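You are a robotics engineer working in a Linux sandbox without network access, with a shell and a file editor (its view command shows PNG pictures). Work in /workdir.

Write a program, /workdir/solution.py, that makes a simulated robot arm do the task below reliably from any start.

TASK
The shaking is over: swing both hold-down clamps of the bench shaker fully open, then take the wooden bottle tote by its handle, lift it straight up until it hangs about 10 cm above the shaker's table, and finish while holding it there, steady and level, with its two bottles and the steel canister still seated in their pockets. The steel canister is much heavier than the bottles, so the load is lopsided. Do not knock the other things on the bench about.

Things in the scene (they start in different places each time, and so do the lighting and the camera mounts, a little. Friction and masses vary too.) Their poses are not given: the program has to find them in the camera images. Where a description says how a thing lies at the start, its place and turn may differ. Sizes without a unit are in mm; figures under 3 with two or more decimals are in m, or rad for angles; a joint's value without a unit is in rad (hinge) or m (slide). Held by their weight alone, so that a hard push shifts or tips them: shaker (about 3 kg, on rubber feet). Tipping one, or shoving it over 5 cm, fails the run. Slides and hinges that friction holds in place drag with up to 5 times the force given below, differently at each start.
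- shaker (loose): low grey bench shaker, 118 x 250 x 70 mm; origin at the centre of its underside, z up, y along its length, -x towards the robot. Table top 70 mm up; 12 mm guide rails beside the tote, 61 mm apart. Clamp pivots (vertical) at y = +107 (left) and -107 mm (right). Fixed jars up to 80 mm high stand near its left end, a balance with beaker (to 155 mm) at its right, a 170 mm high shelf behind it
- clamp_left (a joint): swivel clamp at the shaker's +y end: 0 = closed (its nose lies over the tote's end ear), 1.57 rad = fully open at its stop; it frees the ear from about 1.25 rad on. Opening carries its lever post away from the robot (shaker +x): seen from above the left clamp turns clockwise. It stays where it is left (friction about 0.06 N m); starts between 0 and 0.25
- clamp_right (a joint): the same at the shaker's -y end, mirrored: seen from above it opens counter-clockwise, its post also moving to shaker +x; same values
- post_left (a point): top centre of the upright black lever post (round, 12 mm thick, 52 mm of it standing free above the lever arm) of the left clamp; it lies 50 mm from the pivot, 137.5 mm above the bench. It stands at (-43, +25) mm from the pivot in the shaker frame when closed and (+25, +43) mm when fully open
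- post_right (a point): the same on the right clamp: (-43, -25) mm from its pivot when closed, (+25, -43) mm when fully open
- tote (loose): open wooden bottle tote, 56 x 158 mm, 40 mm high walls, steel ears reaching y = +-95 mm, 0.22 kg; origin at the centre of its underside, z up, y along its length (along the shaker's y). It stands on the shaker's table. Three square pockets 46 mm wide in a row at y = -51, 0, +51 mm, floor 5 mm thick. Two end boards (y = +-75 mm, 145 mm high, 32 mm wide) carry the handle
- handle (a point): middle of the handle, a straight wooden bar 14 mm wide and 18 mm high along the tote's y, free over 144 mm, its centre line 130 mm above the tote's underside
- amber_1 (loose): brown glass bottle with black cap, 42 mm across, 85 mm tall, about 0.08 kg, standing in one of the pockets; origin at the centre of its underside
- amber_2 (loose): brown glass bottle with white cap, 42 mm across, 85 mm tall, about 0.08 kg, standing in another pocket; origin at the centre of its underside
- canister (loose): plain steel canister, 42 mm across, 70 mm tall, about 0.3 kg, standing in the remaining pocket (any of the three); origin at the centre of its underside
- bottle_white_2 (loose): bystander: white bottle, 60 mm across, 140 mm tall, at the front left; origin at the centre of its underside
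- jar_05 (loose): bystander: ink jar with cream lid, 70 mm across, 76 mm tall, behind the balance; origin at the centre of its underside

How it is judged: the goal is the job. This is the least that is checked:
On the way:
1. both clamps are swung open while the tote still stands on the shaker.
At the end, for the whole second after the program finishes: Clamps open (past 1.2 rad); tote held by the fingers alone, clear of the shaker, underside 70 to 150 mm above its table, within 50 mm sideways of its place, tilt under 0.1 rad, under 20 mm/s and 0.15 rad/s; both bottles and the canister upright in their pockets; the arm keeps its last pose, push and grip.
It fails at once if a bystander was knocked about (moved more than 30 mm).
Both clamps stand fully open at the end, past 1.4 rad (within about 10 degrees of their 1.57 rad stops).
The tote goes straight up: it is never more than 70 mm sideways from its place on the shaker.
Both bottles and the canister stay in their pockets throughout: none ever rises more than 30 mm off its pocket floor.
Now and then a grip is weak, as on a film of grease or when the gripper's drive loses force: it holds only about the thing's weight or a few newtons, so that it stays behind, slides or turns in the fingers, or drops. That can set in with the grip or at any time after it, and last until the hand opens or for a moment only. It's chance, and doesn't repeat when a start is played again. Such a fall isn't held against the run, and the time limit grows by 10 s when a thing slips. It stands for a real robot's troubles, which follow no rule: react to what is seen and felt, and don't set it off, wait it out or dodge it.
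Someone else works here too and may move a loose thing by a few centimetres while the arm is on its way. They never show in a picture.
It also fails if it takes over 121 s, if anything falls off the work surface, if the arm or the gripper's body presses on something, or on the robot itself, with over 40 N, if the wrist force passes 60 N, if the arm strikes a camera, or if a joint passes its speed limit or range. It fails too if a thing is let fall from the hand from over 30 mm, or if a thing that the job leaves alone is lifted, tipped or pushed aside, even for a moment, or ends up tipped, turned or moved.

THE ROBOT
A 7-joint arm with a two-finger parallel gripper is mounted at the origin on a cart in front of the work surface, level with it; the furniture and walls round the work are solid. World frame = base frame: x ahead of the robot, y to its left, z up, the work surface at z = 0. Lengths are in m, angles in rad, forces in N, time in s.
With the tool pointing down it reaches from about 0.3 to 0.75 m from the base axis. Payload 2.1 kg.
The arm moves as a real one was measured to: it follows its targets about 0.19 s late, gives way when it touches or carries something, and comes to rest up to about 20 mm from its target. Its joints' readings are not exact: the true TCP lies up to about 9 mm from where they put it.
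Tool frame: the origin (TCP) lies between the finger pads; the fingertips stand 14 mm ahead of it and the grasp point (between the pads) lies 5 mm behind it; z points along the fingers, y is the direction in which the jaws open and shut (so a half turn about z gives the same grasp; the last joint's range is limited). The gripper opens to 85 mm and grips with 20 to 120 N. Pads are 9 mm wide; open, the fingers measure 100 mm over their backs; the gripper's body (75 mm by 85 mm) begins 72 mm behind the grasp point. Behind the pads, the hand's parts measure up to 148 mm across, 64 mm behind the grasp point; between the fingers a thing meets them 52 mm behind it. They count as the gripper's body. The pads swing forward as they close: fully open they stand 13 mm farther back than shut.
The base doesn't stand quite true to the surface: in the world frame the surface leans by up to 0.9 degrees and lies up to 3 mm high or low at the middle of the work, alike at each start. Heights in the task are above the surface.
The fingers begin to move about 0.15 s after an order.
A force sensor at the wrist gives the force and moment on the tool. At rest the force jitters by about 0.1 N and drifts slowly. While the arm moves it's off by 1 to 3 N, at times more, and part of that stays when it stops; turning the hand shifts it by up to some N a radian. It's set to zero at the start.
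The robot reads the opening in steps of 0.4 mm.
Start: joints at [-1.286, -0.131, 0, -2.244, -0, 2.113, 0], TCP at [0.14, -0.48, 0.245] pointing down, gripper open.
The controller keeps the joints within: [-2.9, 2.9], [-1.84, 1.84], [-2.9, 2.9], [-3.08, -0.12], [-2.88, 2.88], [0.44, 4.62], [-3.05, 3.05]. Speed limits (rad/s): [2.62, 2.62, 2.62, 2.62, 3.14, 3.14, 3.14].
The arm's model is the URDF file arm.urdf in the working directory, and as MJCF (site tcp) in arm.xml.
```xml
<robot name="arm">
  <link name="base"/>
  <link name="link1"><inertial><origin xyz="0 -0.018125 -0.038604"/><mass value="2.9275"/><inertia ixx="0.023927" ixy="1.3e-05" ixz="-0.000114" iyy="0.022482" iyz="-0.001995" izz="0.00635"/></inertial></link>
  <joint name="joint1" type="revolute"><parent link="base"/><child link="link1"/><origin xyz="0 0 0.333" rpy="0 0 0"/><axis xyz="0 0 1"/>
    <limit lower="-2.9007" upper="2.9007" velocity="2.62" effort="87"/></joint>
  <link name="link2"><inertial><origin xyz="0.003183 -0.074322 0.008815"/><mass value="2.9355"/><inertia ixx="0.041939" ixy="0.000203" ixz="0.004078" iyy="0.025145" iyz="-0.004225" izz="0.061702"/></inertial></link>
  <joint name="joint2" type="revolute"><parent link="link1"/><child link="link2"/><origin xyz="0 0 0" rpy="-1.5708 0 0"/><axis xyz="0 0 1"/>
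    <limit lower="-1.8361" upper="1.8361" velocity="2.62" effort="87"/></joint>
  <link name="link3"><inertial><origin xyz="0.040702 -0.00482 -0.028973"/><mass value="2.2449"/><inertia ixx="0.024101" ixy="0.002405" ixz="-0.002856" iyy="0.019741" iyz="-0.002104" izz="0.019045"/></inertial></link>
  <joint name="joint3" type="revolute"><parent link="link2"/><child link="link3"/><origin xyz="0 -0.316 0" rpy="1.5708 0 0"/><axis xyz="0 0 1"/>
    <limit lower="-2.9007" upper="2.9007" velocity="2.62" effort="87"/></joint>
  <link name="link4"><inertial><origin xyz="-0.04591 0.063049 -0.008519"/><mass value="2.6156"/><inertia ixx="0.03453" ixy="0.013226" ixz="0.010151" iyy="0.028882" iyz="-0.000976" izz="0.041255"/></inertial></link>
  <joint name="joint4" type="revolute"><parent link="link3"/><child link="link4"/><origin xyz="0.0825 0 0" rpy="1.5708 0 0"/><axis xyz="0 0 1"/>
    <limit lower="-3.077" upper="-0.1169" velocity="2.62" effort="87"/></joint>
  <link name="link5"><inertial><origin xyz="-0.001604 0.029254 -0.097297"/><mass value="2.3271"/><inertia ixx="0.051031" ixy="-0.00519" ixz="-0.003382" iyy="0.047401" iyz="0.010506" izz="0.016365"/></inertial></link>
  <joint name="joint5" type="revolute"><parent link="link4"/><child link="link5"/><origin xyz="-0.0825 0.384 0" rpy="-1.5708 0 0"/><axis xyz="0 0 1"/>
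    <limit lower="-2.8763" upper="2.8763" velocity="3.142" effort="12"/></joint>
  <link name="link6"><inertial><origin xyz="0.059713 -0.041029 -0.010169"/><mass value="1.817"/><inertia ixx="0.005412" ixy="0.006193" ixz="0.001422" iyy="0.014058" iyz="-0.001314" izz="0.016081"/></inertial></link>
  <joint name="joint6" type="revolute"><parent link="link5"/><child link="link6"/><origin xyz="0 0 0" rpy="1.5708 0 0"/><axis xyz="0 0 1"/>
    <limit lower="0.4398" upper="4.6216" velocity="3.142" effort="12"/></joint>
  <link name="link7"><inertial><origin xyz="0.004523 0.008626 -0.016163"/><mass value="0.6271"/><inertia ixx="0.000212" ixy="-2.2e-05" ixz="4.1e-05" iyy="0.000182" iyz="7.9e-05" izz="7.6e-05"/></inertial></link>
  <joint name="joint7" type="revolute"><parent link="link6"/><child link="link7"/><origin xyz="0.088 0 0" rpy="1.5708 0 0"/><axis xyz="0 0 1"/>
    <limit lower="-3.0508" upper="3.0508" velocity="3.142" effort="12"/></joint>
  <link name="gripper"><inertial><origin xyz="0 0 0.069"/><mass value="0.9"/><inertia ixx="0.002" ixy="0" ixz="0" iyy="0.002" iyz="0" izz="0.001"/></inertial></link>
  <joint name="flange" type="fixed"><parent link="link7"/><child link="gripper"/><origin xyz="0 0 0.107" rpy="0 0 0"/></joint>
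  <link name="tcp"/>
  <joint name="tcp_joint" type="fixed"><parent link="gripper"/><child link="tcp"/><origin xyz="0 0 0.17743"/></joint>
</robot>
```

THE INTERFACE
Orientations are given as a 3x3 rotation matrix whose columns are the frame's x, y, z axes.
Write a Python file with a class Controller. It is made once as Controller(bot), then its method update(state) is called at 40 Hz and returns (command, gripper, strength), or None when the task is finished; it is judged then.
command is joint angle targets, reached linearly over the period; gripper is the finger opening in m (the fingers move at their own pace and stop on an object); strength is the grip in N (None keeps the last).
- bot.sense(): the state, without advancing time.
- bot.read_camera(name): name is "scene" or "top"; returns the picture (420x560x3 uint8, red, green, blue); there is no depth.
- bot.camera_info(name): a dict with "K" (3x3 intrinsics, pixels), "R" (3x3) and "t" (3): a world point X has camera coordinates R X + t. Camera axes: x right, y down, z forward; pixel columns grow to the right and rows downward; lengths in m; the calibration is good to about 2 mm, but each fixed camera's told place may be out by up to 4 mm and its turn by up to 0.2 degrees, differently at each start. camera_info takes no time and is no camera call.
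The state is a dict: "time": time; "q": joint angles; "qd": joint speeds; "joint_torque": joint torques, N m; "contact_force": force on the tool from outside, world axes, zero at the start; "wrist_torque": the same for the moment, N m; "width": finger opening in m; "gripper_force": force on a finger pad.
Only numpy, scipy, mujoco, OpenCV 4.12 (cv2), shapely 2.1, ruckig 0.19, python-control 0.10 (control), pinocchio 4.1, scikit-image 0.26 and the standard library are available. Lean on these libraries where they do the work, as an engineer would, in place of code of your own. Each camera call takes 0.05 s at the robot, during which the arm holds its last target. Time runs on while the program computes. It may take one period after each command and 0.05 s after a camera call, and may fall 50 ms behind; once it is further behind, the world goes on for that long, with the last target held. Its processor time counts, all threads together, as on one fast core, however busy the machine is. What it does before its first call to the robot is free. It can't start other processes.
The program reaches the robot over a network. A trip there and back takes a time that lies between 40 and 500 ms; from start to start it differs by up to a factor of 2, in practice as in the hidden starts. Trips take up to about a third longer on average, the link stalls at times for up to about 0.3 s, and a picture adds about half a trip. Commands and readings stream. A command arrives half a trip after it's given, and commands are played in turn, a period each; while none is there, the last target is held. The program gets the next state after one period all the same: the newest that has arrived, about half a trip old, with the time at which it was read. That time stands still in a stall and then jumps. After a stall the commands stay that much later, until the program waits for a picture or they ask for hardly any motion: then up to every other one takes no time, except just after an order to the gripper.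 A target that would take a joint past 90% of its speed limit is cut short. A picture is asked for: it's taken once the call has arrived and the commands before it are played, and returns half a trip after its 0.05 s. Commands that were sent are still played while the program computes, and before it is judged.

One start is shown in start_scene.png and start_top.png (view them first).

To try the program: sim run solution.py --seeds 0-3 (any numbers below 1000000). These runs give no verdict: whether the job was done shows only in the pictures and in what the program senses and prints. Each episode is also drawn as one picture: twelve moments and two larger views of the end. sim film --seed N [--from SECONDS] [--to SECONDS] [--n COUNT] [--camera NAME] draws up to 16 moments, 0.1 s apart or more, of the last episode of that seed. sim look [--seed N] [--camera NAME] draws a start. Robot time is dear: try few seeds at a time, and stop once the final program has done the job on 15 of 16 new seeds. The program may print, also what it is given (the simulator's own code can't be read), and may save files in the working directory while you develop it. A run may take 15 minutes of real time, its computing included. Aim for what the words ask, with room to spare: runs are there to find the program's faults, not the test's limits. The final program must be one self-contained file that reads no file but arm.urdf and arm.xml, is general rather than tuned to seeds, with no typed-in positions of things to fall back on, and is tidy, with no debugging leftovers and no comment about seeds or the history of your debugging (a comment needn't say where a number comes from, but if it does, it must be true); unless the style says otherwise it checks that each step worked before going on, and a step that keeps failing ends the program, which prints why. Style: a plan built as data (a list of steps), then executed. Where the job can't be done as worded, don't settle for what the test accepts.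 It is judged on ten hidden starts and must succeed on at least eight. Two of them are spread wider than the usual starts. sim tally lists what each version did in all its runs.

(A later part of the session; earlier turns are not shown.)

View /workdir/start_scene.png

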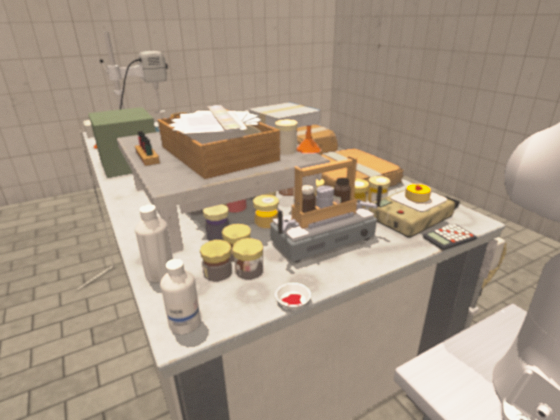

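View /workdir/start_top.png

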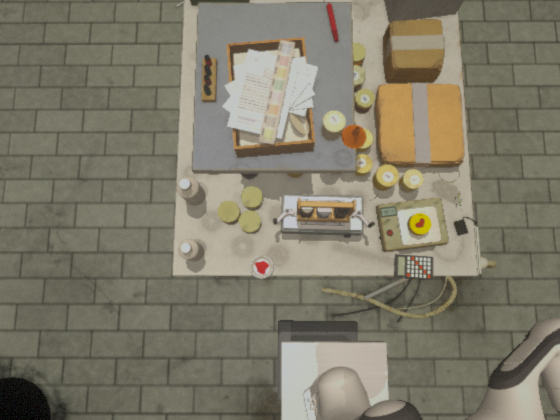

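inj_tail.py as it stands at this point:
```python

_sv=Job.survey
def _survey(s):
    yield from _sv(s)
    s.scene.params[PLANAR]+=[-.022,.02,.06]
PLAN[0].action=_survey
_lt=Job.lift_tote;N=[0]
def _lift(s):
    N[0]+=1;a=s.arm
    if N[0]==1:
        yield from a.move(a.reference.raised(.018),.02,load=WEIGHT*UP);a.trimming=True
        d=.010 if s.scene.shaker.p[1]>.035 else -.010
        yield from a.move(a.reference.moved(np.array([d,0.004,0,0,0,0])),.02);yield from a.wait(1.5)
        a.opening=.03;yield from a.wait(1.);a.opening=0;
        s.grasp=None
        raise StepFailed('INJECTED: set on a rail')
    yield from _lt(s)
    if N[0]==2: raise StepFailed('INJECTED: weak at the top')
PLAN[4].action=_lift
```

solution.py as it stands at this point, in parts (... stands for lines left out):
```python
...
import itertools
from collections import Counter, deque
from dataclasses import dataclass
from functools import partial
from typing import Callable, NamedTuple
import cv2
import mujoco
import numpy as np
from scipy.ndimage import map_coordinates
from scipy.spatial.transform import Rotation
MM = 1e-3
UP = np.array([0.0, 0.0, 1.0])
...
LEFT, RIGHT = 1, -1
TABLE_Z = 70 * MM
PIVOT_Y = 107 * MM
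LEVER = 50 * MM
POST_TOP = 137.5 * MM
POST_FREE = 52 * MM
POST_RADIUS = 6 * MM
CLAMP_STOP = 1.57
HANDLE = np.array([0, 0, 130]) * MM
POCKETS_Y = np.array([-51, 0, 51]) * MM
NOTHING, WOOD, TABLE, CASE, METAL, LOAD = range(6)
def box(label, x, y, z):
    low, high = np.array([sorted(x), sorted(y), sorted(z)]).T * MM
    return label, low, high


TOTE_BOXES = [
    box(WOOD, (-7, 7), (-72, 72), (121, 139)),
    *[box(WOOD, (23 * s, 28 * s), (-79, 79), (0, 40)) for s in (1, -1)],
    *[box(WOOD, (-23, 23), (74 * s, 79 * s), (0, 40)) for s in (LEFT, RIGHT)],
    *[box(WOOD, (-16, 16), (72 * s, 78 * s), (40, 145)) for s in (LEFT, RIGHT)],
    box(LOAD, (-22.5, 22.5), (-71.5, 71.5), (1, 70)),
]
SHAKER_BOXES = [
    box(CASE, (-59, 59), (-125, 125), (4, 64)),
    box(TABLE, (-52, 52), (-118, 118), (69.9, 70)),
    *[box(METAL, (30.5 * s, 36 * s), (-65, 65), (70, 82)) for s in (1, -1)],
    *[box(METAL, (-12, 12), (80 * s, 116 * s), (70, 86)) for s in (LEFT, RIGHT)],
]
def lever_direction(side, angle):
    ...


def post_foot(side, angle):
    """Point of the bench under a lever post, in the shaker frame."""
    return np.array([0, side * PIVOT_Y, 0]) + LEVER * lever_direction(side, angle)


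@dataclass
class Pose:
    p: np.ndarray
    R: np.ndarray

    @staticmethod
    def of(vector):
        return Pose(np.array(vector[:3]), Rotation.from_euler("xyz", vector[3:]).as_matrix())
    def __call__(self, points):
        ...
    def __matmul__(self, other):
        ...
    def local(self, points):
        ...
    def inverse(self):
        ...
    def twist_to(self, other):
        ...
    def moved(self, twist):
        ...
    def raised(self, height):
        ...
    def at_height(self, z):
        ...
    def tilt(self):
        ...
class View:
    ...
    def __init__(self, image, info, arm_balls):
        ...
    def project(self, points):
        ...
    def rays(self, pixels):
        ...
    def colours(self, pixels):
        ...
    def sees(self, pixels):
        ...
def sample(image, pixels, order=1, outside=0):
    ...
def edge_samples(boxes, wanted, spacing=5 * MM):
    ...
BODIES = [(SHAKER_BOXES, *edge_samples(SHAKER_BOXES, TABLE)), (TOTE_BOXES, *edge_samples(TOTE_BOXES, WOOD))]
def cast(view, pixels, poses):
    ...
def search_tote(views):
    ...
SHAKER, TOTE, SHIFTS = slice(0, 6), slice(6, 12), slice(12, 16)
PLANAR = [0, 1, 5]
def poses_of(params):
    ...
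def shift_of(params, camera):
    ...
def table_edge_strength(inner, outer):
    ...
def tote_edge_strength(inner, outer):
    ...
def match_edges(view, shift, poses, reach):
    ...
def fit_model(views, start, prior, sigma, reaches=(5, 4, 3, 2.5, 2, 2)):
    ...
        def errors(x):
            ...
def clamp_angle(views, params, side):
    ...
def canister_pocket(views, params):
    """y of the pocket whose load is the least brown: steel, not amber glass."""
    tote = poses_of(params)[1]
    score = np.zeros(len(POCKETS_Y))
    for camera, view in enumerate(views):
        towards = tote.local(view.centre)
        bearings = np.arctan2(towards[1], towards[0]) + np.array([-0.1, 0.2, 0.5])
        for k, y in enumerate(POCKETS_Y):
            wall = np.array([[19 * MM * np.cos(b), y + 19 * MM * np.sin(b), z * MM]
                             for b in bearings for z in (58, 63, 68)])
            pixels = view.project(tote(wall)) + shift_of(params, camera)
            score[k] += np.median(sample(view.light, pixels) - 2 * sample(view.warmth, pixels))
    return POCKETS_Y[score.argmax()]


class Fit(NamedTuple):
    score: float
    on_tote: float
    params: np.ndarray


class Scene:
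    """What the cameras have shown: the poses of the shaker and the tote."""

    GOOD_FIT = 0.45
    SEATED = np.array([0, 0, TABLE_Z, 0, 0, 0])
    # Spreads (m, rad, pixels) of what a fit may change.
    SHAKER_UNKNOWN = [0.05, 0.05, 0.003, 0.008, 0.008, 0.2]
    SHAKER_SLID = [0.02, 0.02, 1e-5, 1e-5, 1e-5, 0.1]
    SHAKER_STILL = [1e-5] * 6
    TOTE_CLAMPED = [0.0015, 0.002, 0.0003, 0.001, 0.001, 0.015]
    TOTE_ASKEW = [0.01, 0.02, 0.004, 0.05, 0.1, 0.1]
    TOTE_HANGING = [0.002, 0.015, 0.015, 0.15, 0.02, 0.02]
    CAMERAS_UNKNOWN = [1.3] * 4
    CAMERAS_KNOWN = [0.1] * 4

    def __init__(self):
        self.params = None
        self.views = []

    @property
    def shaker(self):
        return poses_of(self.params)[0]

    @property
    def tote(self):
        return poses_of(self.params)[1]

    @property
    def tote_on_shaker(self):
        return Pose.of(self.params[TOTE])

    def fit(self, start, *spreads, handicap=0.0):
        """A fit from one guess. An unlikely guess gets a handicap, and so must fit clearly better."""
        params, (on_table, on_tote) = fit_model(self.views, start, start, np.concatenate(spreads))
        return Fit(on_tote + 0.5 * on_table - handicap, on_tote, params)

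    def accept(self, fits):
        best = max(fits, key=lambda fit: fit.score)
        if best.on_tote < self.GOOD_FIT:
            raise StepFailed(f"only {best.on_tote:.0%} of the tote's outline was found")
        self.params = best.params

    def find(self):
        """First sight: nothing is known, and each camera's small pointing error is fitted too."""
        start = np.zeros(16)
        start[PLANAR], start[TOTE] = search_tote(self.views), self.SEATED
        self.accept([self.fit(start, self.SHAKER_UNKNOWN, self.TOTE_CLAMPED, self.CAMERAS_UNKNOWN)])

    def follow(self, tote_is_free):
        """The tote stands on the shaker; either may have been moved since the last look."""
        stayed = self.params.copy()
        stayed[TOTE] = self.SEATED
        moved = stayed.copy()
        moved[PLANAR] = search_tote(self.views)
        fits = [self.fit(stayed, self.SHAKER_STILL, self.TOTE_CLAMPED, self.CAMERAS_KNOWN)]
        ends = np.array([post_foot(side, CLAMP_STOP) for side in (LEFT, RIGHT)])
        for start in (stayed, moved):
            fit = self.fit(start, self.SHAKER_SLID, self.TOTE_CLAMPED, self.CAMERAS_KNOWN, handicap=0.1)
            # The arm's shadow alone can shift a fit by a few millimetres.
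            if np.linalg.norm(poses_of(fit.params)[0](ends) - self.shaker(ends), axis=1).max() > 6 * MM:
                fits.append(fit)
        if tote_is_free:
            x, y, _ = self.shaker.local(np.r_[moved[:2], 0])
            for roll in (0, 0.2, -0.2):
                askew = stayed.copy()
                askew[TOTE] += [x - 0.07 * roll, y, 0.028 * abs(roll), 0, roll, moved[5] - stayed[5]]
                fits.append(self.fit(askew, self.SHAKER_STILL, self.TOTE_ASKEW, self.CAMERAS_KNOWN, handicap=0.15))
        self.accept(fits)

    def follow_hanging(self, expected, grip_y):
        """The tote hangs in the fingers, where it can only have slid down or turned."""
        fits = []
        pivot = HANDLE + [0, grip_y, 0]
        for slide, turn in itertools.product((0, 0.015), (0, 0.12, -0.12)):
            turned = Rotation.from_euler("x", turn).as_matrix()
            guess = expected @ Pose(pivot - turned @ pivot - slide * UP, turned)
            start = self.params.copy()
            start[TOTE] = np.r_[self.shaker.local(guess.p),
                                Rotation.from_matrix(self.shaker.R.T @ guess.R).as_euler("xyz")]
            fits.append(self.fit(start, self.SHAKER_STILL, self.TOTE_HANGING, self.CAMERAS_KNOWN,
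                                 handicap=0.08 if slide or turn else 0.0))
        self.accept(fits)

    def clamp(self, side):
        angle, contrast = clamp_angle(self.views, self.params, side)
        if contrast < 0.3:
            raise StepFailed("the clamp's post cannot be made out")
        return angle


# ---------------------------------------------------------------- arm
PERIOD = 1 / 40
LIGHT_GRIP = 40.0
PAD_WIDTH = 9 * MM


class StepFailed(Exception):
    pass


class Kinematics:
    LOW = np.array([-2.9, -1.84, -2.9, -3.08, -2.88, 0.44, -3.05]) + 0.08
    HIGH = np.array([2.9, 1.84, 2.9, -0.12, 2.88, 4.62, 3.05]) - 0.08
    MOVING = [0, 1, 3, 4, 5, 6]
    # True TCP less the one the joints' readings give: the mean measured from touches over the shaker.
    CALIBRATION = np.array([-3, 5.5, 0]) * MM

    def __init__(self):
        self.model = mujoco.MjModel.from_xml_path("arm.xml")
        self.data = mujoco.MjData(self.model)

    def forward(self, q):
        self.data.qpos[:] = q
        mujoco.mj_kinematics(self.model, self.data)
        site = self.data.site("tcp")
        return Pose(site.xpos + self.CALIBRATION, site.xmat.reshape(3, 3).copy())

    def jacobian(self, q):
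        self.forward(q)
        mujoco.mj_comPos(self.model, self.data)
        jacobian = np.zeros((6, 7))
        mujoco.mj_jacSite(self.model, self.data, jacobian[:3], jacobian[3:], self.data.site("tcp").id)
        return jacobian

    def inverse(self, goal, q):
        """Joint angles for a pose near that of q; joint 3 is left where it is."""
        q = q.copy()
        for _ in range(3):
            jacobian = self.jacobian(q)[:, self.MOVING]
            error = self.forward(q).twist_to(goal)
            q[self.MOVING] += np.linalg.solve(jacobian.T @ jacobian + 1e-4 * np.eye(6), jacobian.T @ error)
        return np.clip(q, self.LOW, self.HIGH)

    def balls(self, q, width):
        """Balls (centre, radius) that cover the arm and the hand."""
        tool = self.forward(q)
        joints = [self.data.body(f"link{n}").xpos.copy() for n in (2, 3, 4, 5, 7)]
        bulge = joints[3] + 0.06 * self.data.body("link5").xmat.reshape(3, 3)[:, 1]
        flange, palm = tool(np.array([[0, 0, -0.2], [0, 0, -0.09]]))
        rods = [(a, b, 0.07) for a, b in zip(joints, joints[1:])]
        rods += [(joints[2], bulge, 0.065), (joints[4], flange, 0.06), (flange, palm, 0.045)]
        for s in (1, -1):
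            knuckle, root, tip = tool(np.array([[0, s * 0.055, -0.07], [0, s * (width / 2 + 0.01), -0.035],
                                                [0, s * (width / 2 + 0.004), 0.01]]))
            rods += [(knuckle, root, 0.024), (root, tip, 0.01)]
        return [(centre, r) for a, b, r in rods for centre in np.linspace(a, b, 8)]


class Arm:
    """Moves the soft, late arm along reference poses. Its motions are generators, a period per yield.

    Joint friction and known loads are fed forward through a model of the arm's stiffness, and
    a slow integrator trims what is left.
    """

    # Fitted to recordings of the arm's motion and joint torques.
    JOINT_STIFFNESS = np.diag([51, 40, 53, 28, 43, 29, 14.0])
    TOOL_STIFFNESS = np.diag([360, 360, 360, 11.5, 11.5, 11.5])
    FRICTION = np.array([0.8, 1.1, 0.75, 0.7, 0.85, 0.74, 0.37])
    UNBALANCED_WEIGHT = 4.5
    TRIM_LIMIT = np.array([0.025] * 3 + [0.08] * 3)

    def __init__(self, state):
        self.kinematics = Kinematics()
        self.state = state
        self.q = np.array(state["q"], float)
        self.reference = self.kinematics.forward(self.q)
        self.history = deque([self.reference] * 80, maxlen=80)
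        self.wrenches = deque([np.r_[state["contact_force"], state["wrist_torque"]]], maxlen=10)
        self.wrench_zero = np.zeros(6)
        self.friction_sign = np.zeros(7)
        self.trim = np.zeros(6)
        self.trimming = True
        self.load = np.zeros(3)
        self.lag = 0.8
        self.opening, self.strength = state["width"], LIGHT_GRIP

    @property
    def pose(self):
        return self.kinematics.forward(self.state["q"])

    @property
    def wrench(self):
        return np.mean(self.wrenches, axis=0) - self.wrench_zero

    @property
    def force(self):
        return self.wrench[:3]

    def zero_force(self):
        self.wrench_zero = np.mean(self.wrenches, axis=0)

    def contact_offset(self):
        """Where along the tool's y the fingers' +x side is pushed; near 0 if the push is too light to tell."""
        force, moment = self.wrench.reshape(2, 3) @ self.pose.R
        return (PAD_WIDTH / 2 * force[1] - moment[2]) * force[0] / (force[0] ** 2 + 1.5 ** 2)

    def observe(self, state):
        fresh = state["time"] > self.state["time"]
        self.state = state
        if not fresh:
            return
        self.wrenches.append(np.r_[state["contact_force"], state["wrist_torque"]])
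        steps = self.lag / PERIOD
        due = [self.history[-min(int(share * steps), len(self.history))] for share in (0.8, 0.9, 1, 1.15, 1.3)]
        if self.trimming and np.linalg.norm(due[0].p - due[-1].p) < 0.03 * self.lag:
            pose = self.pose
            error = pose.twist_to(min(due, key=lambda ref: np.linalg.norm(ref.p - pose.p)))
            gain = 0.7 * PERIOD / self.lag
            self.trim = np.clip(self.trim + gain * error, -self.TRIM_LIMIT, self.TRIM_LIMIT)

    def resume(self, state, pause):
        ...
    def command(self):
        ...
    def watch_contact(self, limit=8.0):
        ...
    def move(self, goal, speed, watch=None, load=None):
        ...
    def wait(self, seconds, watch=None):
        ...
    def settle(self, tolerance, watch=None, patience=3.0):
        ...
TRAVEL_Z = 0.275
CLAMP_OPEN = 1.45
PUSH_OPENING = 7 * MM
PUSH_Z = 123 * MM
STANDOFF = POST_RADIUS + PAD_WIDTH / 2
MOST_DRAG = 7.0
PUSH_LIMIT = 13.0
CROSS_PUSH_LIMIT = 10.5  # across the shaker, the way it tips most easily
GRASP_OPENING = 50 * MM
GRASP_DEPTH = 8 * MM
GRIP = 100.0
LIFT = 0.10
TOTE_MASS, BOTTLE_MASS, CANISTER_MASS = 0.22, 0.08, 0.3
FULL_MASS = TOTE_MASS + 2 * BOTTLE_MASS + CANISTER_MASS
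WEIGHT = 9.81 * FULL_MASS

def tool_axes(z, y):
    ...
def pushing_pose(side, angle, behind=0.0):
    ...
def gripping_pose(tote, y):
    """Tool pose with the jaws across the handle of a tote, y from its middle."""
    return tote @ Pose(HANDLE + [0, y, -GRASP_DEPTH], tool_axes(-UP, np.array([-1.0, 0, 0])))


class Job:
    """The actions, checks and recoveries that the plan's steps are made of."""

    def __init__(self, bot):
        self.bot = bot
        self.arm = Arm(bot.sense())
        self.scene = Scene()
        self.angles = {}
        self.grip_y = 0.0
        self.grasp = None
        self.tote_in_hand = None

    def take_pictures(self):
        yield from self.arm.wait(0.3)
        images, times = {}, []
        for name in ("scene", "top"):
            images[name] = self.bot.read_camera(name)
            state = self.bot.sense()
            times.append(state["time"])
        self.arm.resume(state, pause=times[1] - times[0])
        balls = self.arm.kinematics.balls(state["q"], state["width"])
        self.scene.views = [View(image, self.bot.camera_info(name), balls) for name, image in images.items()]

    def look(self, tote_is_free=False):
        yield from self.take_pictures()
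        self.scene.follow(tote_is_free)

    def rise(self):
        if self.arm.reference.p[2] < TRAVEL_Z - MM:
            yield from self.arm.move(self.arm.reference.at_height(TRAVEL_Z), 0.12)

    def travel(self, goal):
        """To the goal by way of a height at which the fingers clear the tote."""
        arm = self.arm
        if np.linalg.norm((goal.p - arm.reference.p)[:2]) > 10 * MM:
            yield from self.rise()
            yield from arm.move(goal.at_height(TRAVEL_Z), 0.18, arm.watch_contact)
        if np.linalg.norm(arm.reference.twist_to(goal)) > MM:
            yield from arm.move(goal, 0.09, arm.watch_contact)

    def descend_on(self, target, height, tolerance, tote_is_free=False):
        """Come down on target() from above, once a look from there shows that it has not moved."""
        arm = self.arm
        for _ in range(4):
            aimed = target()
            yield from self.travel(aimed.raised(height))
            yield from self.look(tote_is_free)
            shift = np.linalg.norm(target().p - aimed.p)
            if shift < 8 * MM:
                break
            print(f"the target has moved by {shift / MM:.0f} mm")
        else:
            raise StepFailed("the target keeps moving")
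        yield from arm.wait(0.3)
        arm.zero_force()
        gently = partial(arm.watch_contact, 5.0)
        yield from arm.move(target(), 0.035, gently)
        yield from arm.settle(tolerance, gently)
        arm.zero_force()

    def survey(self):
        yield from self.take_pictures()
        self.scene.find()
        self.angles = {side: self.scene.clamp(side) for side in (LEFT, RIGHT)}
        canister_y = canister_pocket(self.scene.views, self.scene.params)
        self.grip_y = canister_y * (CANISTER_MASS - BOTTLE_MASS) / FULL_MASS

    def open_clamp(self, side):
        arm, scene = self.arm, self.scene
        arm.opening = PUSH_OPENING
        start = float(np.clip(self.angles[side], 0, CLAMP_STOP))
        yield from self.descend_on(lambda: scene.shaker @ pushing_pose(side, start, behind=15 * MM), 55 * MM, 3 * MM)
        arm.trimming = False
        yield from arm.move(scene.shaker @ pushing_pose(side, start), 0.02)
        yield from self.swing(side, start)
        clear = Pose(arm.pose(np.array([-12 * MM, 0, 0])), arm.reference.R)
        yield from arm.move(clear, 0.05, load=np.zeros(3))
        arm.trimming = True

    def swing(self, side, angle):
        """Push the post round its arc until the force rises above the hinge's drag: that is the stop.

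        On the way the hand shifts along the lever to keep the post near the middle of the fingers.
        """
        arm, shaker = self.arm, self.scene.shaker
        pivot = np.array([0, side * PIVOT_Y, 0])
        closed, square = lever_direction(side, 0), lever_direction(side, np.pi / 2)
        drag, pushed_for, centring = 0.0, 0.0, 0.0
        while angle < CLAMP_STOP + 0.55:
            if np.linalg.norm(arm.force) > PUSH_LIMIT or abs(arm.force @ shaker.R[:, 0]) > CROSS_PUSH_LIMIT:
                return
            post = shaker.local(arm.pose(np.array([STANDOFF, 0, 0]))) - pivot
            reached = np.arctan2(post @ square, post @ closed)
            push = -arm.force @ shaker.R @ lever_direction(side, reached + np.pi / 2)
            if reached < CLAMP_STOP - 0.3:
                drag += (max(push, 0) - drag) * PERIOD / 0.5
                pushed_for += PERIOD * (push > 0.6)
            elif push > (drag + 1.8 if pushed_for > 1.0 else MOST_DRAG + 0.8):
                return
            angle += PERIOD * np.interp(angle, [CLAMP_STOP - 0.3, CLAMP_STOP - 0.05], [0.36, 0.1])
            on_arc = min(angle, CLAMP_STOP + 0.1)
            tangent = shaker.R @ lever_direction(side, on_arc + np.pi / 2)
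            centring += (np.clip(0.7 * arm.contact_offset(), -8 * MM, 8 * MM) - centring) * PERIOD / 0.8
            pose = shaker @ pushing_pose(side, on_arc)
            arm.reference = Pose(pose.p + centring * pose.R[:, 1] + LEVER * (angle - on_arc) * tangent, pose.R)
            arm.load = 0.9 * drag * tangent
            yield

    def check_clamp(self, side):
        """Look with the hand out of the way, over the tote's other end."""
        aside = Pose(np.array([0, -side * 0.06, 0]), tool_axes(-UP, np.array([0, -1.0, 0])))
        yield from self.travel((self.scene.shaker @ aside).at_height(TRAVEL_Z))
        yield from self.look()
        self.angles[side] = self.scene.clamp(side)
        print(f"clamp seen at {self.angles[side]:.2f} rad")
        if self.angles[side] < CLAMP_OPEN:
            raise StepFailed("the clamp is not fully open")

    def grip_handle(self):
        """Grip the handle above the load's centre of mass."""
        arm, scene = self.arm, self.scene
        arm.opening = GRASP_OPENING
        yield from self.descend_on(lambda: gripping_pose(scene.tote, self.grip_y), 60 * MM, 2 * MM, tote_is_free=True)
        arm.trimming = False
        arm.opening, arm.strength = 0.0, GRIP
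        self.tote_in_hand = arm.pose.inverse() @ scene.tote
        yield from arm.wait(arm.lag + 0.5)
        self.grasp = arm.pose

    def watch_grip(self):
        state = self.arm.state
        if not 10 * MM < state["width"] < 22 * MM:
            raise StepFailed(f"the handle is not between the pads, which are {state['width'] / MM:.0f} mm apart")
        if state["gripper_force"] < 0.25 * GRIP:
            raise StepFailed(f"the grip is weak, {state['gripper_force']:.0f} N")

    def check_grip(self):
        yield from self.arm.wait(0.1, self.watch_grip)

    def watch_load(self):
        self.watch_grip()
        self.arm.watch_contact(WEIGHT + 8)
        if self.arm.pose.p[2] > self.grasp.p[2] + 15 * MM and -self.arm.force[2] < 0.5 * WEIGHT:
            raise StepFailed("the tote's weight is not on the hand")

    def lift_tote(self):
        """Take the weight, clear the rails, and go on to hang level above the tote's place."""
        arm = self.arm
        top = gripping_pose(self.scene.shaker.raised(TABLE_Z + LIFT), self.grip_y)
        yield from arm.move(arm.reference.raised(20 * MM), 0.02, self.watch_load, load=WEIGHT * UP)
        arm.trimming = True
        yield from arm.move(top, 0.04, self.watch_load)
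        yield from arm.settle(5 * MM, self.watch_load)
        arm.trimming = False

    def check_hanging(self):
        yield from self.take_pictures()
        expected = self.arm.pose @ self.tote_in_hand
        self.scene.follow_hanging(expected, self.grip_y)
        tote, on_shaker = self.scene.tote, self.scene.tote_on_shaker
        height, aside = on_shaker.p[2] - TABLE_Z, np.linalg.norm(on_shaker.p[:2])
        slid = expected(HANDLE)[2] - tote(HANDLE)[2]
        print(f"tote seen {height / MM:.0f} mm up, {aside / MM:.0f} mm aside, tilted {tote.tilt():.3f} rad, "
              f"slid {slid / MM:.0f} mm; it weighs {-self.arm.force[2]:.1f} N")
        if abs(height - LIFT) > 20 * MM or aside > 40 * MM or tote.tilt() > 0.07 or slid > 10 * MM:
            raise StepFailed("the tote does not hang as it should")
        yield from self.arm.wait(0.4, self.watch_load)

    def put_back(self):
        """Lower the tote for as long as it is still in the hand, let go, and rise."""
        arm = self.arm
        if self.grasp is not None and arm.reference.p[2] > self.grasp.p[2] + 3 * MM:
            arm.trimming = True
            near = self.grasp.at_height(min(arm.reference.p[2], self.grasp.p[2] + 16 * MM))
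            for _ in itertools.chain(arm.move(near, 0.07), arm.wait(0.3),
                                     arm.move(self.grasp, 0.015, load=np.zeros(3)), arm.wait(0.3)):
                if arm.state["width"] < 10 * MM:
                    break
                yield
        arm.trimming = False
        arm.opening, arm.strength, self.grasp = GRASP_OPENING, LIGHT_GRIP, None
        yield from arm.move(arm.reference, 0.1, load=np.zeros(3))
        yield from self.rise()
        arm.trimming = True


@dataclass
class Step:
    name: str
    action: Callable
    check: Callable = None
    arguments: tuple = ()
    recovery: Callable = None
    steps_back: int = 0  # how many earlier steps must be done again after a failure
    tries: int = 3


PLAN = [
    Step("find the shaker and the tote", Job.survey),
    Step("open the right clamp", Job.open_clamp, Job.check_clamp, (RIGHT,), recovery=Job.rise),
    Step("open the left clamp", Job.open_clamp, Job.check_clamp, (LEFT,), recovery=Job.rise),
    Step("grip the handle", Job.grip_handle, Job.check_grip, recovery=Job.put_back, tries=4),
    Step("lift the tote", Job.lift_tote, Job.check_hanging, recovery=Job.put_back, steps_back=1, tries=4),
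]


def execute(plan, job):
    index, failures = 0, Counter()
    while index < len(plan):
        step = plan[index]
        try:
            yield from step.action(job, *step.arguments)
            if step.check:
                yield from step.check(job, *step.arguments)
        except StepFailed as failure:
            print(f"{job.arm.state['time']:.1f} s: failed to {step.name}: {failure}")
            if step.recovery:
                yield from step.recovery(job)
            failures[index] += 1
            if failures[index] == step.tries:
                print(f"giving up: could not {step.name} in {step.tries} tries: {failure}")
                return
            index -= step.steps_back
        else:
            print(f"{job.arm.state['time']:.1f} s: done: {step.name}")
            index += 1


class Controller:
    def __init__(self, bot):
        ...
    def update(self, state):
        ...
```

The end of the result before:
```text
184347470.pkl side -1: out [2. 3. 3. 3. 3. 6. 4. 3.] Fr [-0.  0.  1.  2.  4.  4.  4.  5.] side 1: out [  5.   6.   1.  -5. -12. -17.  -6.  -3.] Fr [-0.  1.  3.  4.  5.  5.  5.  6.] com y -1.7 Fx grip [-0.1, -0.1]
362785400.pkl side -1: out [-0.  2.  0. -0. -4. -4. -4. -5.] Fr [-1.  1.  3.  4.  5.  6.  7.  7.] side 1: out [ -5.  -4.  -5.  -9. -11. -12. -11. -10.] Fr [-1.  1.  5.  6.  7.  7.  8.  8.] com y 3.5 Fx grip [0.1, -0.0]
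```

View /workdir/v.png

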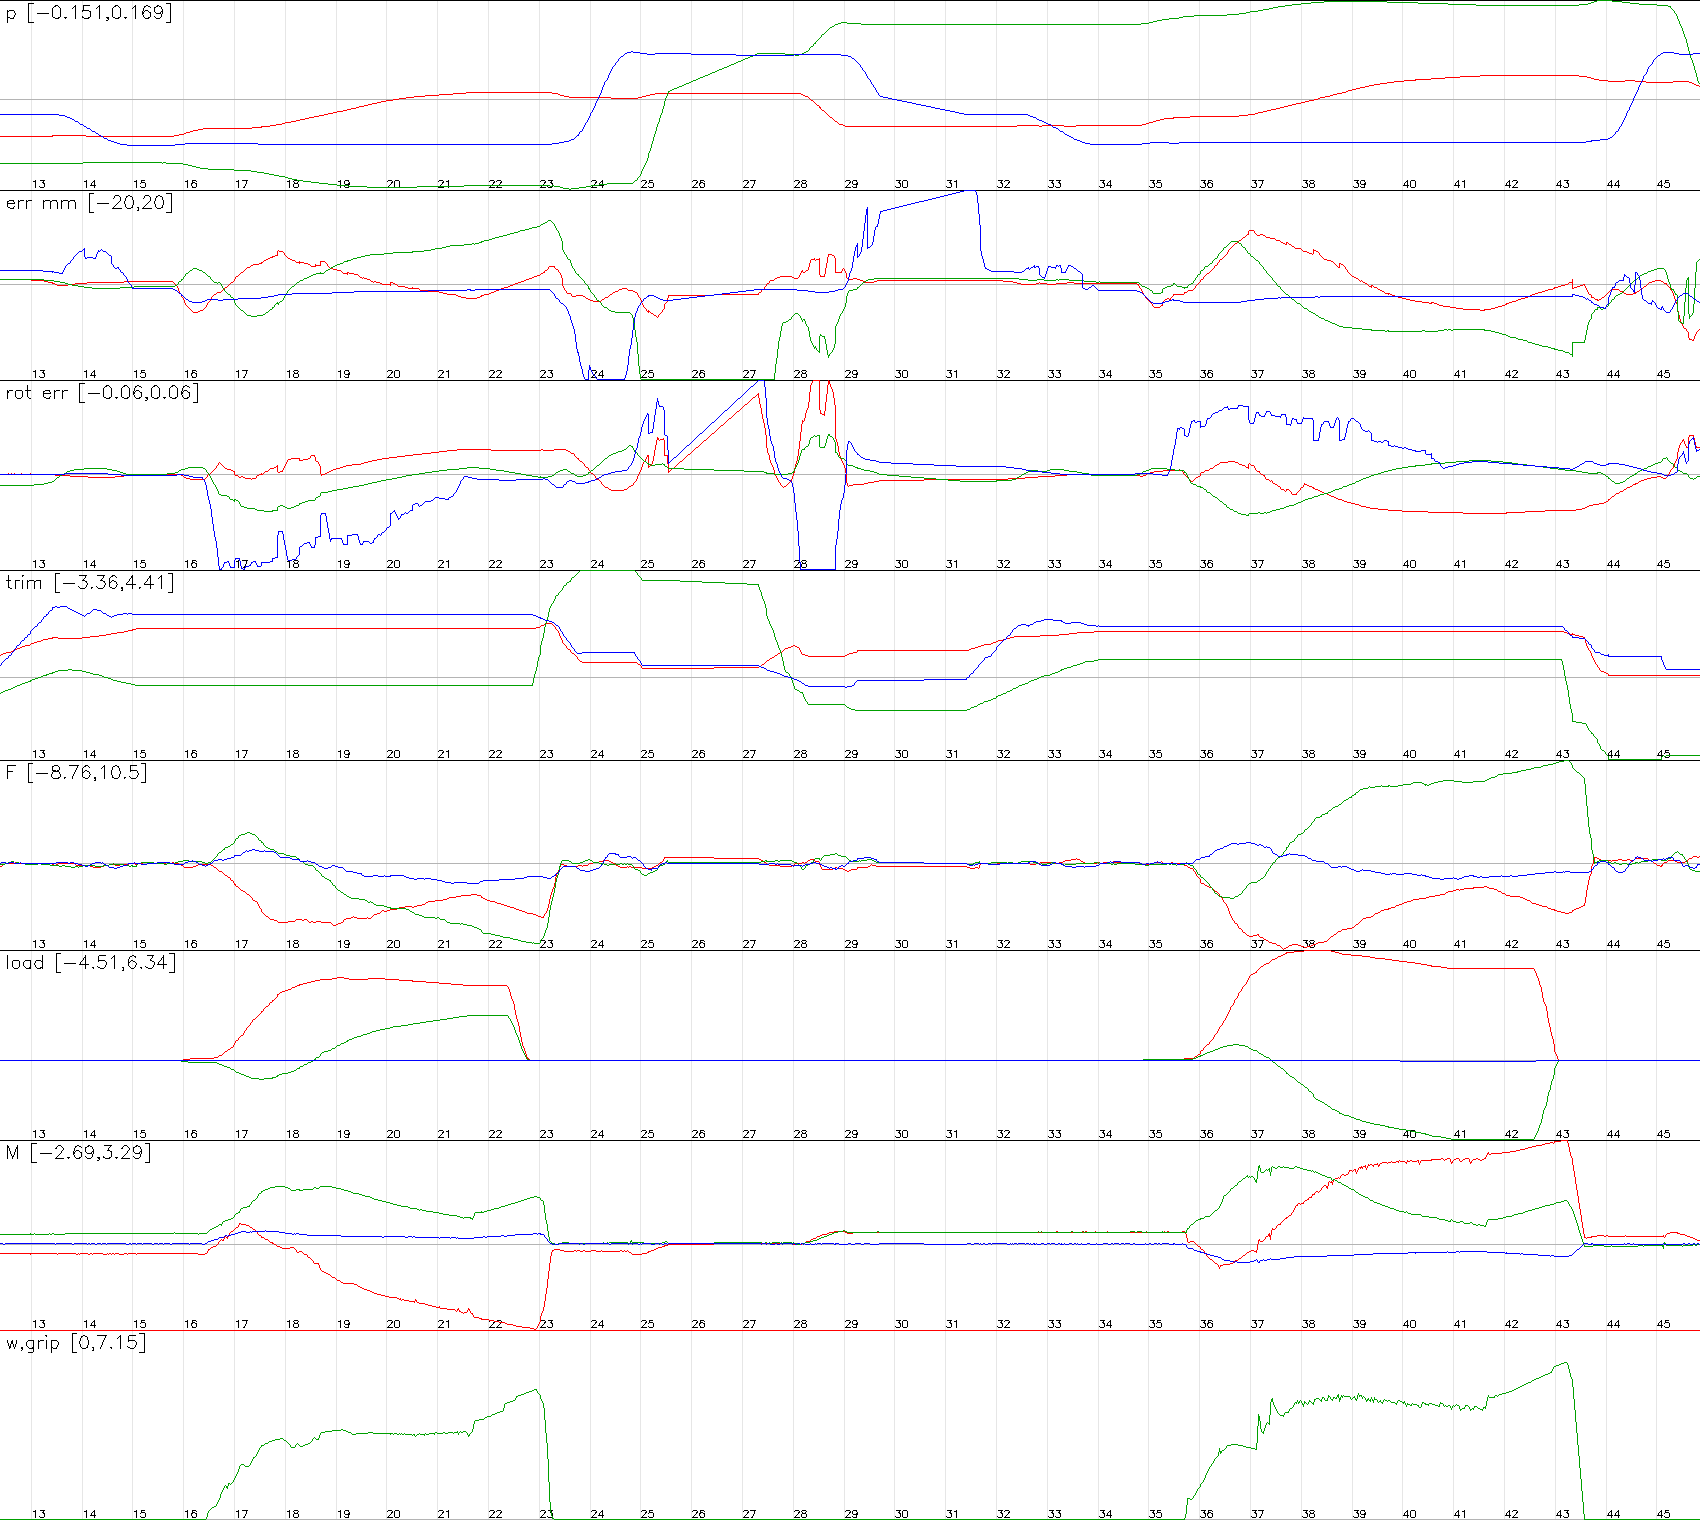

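```bash
cd /workdir; python - <<'E'
exec(open('/workdir/ed.py').read())
sub('''        self.wrenches = deque([np.r_[state["contact_force"], state["wrist_torque"]]], maxlen=10)
        self.wrench_zero = np.zeros(6)
''','''        self.forces = deque([np.array(state["contact_force"])], maxlen=10)
        self.force_zero = np.zeros(3)
''')
rep('''    @property
    def wrench(self)''','    def observe','''    @property
    def force(self):
        return np.mean(self.forces, axis=0) - self.force_zero

    def zero_force(self):
        self.force_zero = np.mean(self.forces, axis=0)

''')
sub('self.wrenches.append(np.r_[state["contact_force"], state["wrist_torque"]])','self.forces.append(np.array(state["contact_force"]))')
sub("drag, pushed_for, centring = 0.0, 0.0, 0.0","drag, pushed_for = 0.0, 0.0")
rep("            centring +=","            pose = shaker @","")
sub(" + centring * pose.R[:, 1]","")
sub('''that is the stop.

        On the way the hand shifts along the lever to keep the post near the middle of the fingers.
        """''','that is the stop."""')
sub("box(TABLE, (-52, 52), (-118, 118), (69.9, 70)),","box(TABLE, (-54, 50), (-118, 118), (69.9, 70)),  # its bright face as the cameras show it")
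sub("TOTE_ASKEW = [0.01, 0.02, 0.004, 0.05, 0.1, 0.1]","TOTE_ASKEW = [0.01, 0.02, 0.006, 0.05, 0.1, 0.1]")
rep('    def follow(self','    def follow_hanging','''    def follow(self, tote_was_dropped):
        """The tote stands on the shaker. The shaker may have been moved; a dropped tote may stand askew."""
        stayed = self.params.copy()
        if tote_was_dropped or self.tote_is_seated:
            stayed[TOTE] = self.SEATED
        moved = self.params.copy()
        moved[PLANAR], moved[TOTE] = search_tote(self.views), self.SEATED
        fits = [self.fit(stayed, self.SHAKER_STILL, self.TOTE_CLAMPED, self.CAMERAS_KNOWN)]
        ends = np.array([post_foot(side, CLAMP_STOP) for side in (LEFT, RIGHT)])
        for start in (stayed, moved):
            fit = self.fit(start, self.SHAKER_SLID, self.TOTE_CLAMPED, self.CAMERAS_KNOWN, handicap=0.1)
            # The arm's shadow alone can shift a fit by a few millimetres.
            if np.linalg.norm(poses_of(fit.params)[0](ends) - self.shaker(ends), axis=1).max() > 6 * MM:
                fits.append(fit)
        if tote_was_dropped:
            x, y, _ = self.shaker.local(np.r_[moved[:2], 0])
            for roll in (0, 0.2, -0.2):
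                askew = stayed.copy()
                askew[TOTE] += [x - 0.07 * roll, y, 6 * MM, 0, roll, moved[5] - stayed[5]]
                fits.append(self.fit(askew, self.SHAKER_STILL, self.TOTE_ASKEW, self.CAMERAS_KNOWN, handicap=0.1))
        self.accept(fits)

''')
sub('''    def fit(self, start''','''    @property
    def tote_is_seated(self):
        return bool(np.all(abs(self.params[TOTE] - self.SEATED) < [5 * MM, 6 * MM, 4 * MM, 0.03, 0.03, 0.04]))

    def fit(self, start''')
sub('''    def look(self, tote_is_free=False):
        yield from self.take_pictures()
        self.scene.follow(tote_is_free)''','''    def look(self, tote_was_dropped=False):
        yield from self.take_pictures()
        self.scene.follow(tote_was_dropped)''')
sub("tolerance, tote_is_free=False):","tolerance):")
sub("self.look(tote_is_free)","self.look()")
sub('''        self.grasp = None
        self.tote_in_hand = None
''','''        self.round_handle = False
        self.tote_lost = False
        self.seat = None  # the tool pose in which the held tote stands between the rails
        self.tote_in_hand = None
''')
rep('    def grip_handle','@dataclass\nclass Step','''    def reach_handle(self):
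        """Bring the open fingers round the handle, above the load's centre of mass."""
        arm, scene = self.arm, self.scene
        if self.round_handle:
            return
        arm.opening = GRASP_OPENING
        if self.tote_lost:
            yield from self.travel((scene.shaker @ pushing_pose(RIGHT, 0, behind=30 * MM)).at_height(TRAVEL_Z))
            yield from self.look(tote_was_dropped=True)
            self.tote_lost = False
        yield from self.descend_on(lambda: gripping_pose(scene.tote, self.grip_y), 60 * MM, 2 * MM)
        self.round_handle, self.seat = True, None
        self.tote_in_hand = arm.pose.inverse() @ scene.tote

    def grip_handle(self):
        arm = self.arm
        arm.trimming = False
        arm.opening, arm.strength = 0.0, GRIP
        yield from arm.wait(arm.lag + 0.5)
        if self.seat is None and self.scene.tote_is_seated:
            # If the hand is off centre, the tote pushes it towards the middle of the rails.
            self.seat = arm.pose.moved(np.r_[np.clip(arm.force[:2], -1.5, 1.5) * MM, 0, 0, 0, 0])
        elif self.seat is None:
            self.seat = gripping_pose(self.scene.shaker.raised(TABLE_Z), self.grip_y)

    def has_handle(self):
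        return 10 * MM < self.arm.state["width"] < 22 * MM

    def watch_grip(self):
        state = self.arm.state
        if not self.has_handle():
            raise StepFailed(f"the handle is not between the pads, which are {state['width'] / MM:.0f} mm apart")
        if state["gripper_force"] < 0.5 * GRIP:
            raise StepFailed(f"the grip is weak, {state['gripper_force']:.0f} N")

    def check_grip(self):
        yield from self.arm.wait(0.1, self.watch_grip)

    def watch_load(self):
        self.watch_grip()
        self.arm.watch_contact(WEIGHT + 8)
        if self.arm.pose.p[2] > self.seat.p[2] + 22 * MM and -self.arm.force[2] < 0.5 * WEIGHT:
            raise StepFailed("the tote's weight is not on the hand")

    def carry(self, goal):
        self.arm.trimming = True
        yield from self.arm.move(goal, 0.04, self.watch_load)
        yield from self.arm.settle(4 * MM, self.watch_load)
        self.arm.trimming = False

    def lift_tote(self):
        """Take the weight, clear the rails, and go on straight up."""
        yield from self.arm.move(self.arm.reference.raised(18 * MM), 0.018, self.watch_load, load=WEIGHT * UP)
        yield from self.carry(self.seat.raised(LIFT))

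    def hangs_well(self):
        """Look at the tote in the hand. Fails if it has slid; else tells whether it is level and in place."""
        yield from self.take_pictures()
        expected = self.arm.pose @ self.tote_in_hand
        self.scene.follow_hanging(expected, self.grip_y)
        tote, on_shaker = self.scene.tote, self.scene.tote_on_shaker
        height, aside = on_shaker.p[2] - TABLE_Z, np.linalg.norm(on_shaker.p[:2])
        slid = (expected(HANDLE + [0, self.grip_y, 0]) - tote(HANDLE + [0, self.grip_y, 0]))[2]
        print(f"tote seen {height / MM:.0f} mm up, {aside / MM:.0f} mm aside, tilted {tote.tilt():.3f} rad, "
              f"slid {slid / MM:.0f} mm; it weighs {-self.arm.force[2]:.1f} N")
        if slid > 10 * MM:
            raise StepFailed("the handle has slid down the pads")
        yield from self.arm.wait(0.3, self.watch_load)
        return abs(height - LIFT) < 15 * MM and aside < 25 * MM and tote.tilt() < 0.05

    def check_hanging(self):
        """A tote that hangs askew is righted once; if it does not follow the hand, it turns in the fingers."""
        if (yield from self.hangs_well()):
            return
        self.tote_in_hand = self.arm.pose.inverse() @ self.scene.tote
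        self.seat = self.scene.shaker.raised(TABLE_Z) @ self.tote_in_hand.inverse()
        yield from self.carry(self.seat.raised(LIFT))
        if not (yield from self.hangs_well()):
            raise StepFailed("the tote does not hang level")

    def set_down(self):
        """Lower the tote, circling a little over the last part so that it finds its way between the rails."""
        arm = self.arm
        height = min(arm.reference.p[2] - self.seat.p[2], 20 * MM)
        if height < 3 * MM:
            return
        arm.trimming = True
        yield from arm.move(self.seat.raised(height), 0.07)
        arm.trimming = False
        load = arm.load
        for t in np.arange(0, 3.0, PERIOD):
            radius = np.interp(t, [0, 0.4, 2.4, 3.0], [0, 1, 1, 0]) * 3.5 * MM
            turn = 2 * np.pi * t / 0.9
            z = np.interp(t, [0, 2.4], [height, -MM])
            arm.reference = Pose(self.seat.p + [radius * np.cos(turn), radius * np.sin(turn), z], self.seat.R)
            arm.load = load * np.interp(t, [2.2, 3.0], [1, 0])
            yield

    def let_go(self):
        """Set the tote down and open the fingers round its handle, so that it cannot topple.

        If the handle has left the fingers, rise instead: the tote must be found again.
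        """
        arm = self.arm
        for _ in self.set_down() if self.round_handle else ():
            if not self.has_handle():
                break
            yield
        self.round_handle = self.round_handle and self.has_handle()
        arm.trimming = False
        arm.opening, arm.strength = CAGE_OPENING if self.round_handle else GRASP_OPENING, LIGHT_GRIP
        yield from arm.move(arm.reference, 0.1, load=np.zeros(3))
        if self.round_handle:
            yield from arm.wait(0.5)
        else:
            self.tote_lost = True
            yield from self.rise()
            arm.trimming = True


''')
sub("GRASP_DEPTH =","CAGE_OPENING = 32 * MM\nGRASP_DEPTH =")
rep('    Step("grip the handle"',']\n\n\ndef execute','''    Step("reach round the handle", Job.reach_handle, recovery=Job.let_go),
    Step("grip the handle", Job.grip_handle, Job.check_grip, recovery=Job.let_go, steps_back=1, tries=4),
    Step("lift the tote", Job.lift_tote, Job.check_hanging, recovery=Job.let_go, steps_back=2, tries=4),
''')
save()
E
cat > inj_tail.py <<'E'

_lt=Job.lift_tote;N=[0]
def _lift(s):
    N[0]+=1;a=s.arm
    yield from _lt(s)
    if N[0]==1: raise StepFailed('INJECTED: weak at the top')
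    if N[0]==2:
        s.seat=s.seat.moved(np.array([.004,-.004,0,0,0,0]));raise StepFailed('INJECTED: weak at the top, seat off by 4,4 mm')
PLAN[5].action=_lift
E
cat solution.py dbg_tail.py inj_tail.py > inj.py; sim run inj.py --seeds 7-8 | grep -v "printed"
```

```text
seed 7: ran (81.23 s, 2.73 s of it while the program computed)
  peaks (forces smoothed over 0.04 s; joint_speed as a share of its limit): {'wrist_N': 10.16, 'joint_speed': 0.39}
       fit [(1.09, 0.72)] [509, 40, -84, 1, -1, 70, 0, 0, 5] [[0.0, 2.72], [0.13, 2.73]]
    1.4 s: done: find the shaker and the tote
       fit [(1.11, 0.76)] [509, 40, -84, 1, -1, 70, 0, 0, 5] [[0.01, 2.57], [0.15, 0.92]]
       swing end: tang 0.6 rad 1.6 z 2.2 mm; F t 7.0 r -1.8 z 0.6 max 7.2 drag 5.2
       fit [(1.0, 0.65)] [509, 40, -84, 0, 0, 70, 0, 0, 4] [[0.01, 1.3], [1.56, 2.17]]
    clamp seen at 1.56 rad
    23.3 s: done: open the right clamp
       fit [(1.07, 0.7)] [509, 40, -84, 1, -1, 70, 0, 0, 7] [[0.01, 1.5], [1.56, 2.04]]
       swing end: tang 3.6 rad 2.6 z 2.8 mm; F t 8.3 r -2.3 z 0.1 max 8.6 drag 6.7
       fit [(1.05, 0.71)] [509, 40, -84, 0, -1, 70, 0, 0, 4] [[1.59, 2.37], [1.55, 0.8]]
    clamp seen at 1.59 rad
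    43.8 s: done: open the left clamp
       fit [(1.03, 0.65), (0.71, 0.58)] [509, 40, -84, -1, -1, 70, 0, 0, 1] [[1.6, 2.45], [1.55, 0.8]]
    51.2 s: done: reach round the handle
    52.6 s: done: grip the handle
    56.5 s: failed to lift the tote: INJECTED: weak at the top
    61.6 s: done: reach round the handle
    63.0 s: done: grip the handle
    66.8 s: failed to lift the tote: INJECTED: weak at the top, seat off by 4,4 mm
    72.0 s: done: reach round the handle
    73.3 s: done: grip the handle
       fit [(1.14, 0.81), (1.06, 0.81), (1.04, 0.79), (1.05, 0.8), (1.06, 0.81), (1.04, 0.79)] [509, 40, -84, 6, -4, 167, 8, -8, 8] [[1.6, 2.47], [1.55, 0.81]]
    tote seen 97 mm up, 8 mm aside, tilted 0.014 rad, slid 3 mm; it weighs 7.2 N
    79.4 s: done: lift the tote
    runs/r1799220683915093429.pkl
seed 8: ran (82.85 s, 1.79 s of it while the program computed)
  peaks (forces smoothed over 0.04 s; joint_speed as a share of its limit): {'wrist_N': 7.43, 'joint_speed': 0.4}
       fit [(1.15, 0.7)] [456, 31, 80, 0, -1, 70, 0, 0, 0] [[-0.03, 1.62], [0.07, 2.87]]
    1.9 s: done: find the shaker and the tote
       fit [(1.16, 0.7)] [456, 31, 80, 0, -1, 70, 0, 0, 1] [[-0.03, 1.64], [0.01, 1.29]]
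       swing end: tang -0.8 rad 0.5 z 1.7 mm; F t 2.9 r -0.7 z 0.3 max 3.0 drag 1.1
       fit [(0.99, 0.74)] [456, 31, 80, 0, -1, 70, 0, 0, 2] [[-0.0, 1.03], [1.58, 2.24]]
    clamp seen at 1.58 rad
    23.4 s: done: open the right clamp
       fit [(1.17, 0.75)] [456, 31, 80, 0, -1, 70, 0, 0, 4] [[0.0, 1.03], [1.58, 2.14]]
       swing end: tang 1.2 rad 1.5 z 2.3 mm; F t 4.1 r -0.7 z 0.6 max 4.1 drag 2.2
       fit [(1.05, 0.73)] [456, 31, 80, 0, -1, 70, 0, 0, -1] [[1.58, 2.53], [1.57, 1.03]]
    clamp seen at 1.58 rad
    43.4 s: done: open the left clamp
       fit [(0.97, 0.74)] [456, 31, 80, 0, -1, 70, 0, 0, 2] [[1.58, 2.45], [1.57, 1.02]]
    51.3 s: done: reach round the handle
    52.9 s: done: grip the handle
    56.9 s: failed to lift the tote: INJECTED: weak at the top
    62.0 s: done: reach round the handle
    63.6 s: done: grip the handle
    67.6 s: failed to lift the tote: INJECTED: weak at the top, seat off by 4,4 mm
    72.7 s: done: reach round the handle
    74.2 s: done: grip the handle
       fit [(0.91, 0.69), (0.81, 0.68), (0.84, 0.7), (0.84, 0.7), (0.81, 0.68), (0.83, 0.69)] [456, 31, 80, 6, -4, 165, 18, -2, 12] [[1.58, 2.46], [1.57, 0.97]]
    tote seen 95 mm up, 7 mm aside, tilted 0.020 rad, slid 7 mm; it weighs 6.6 N
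    81.0 s: done: lift the tote
    runs/r1799220715074085054.pkl
seed 7 drawn, picture: /workdir/pics/film_29_7.png
seed 8 drawn, picture: /workdir/pics/film_29_8.png
2 run
```

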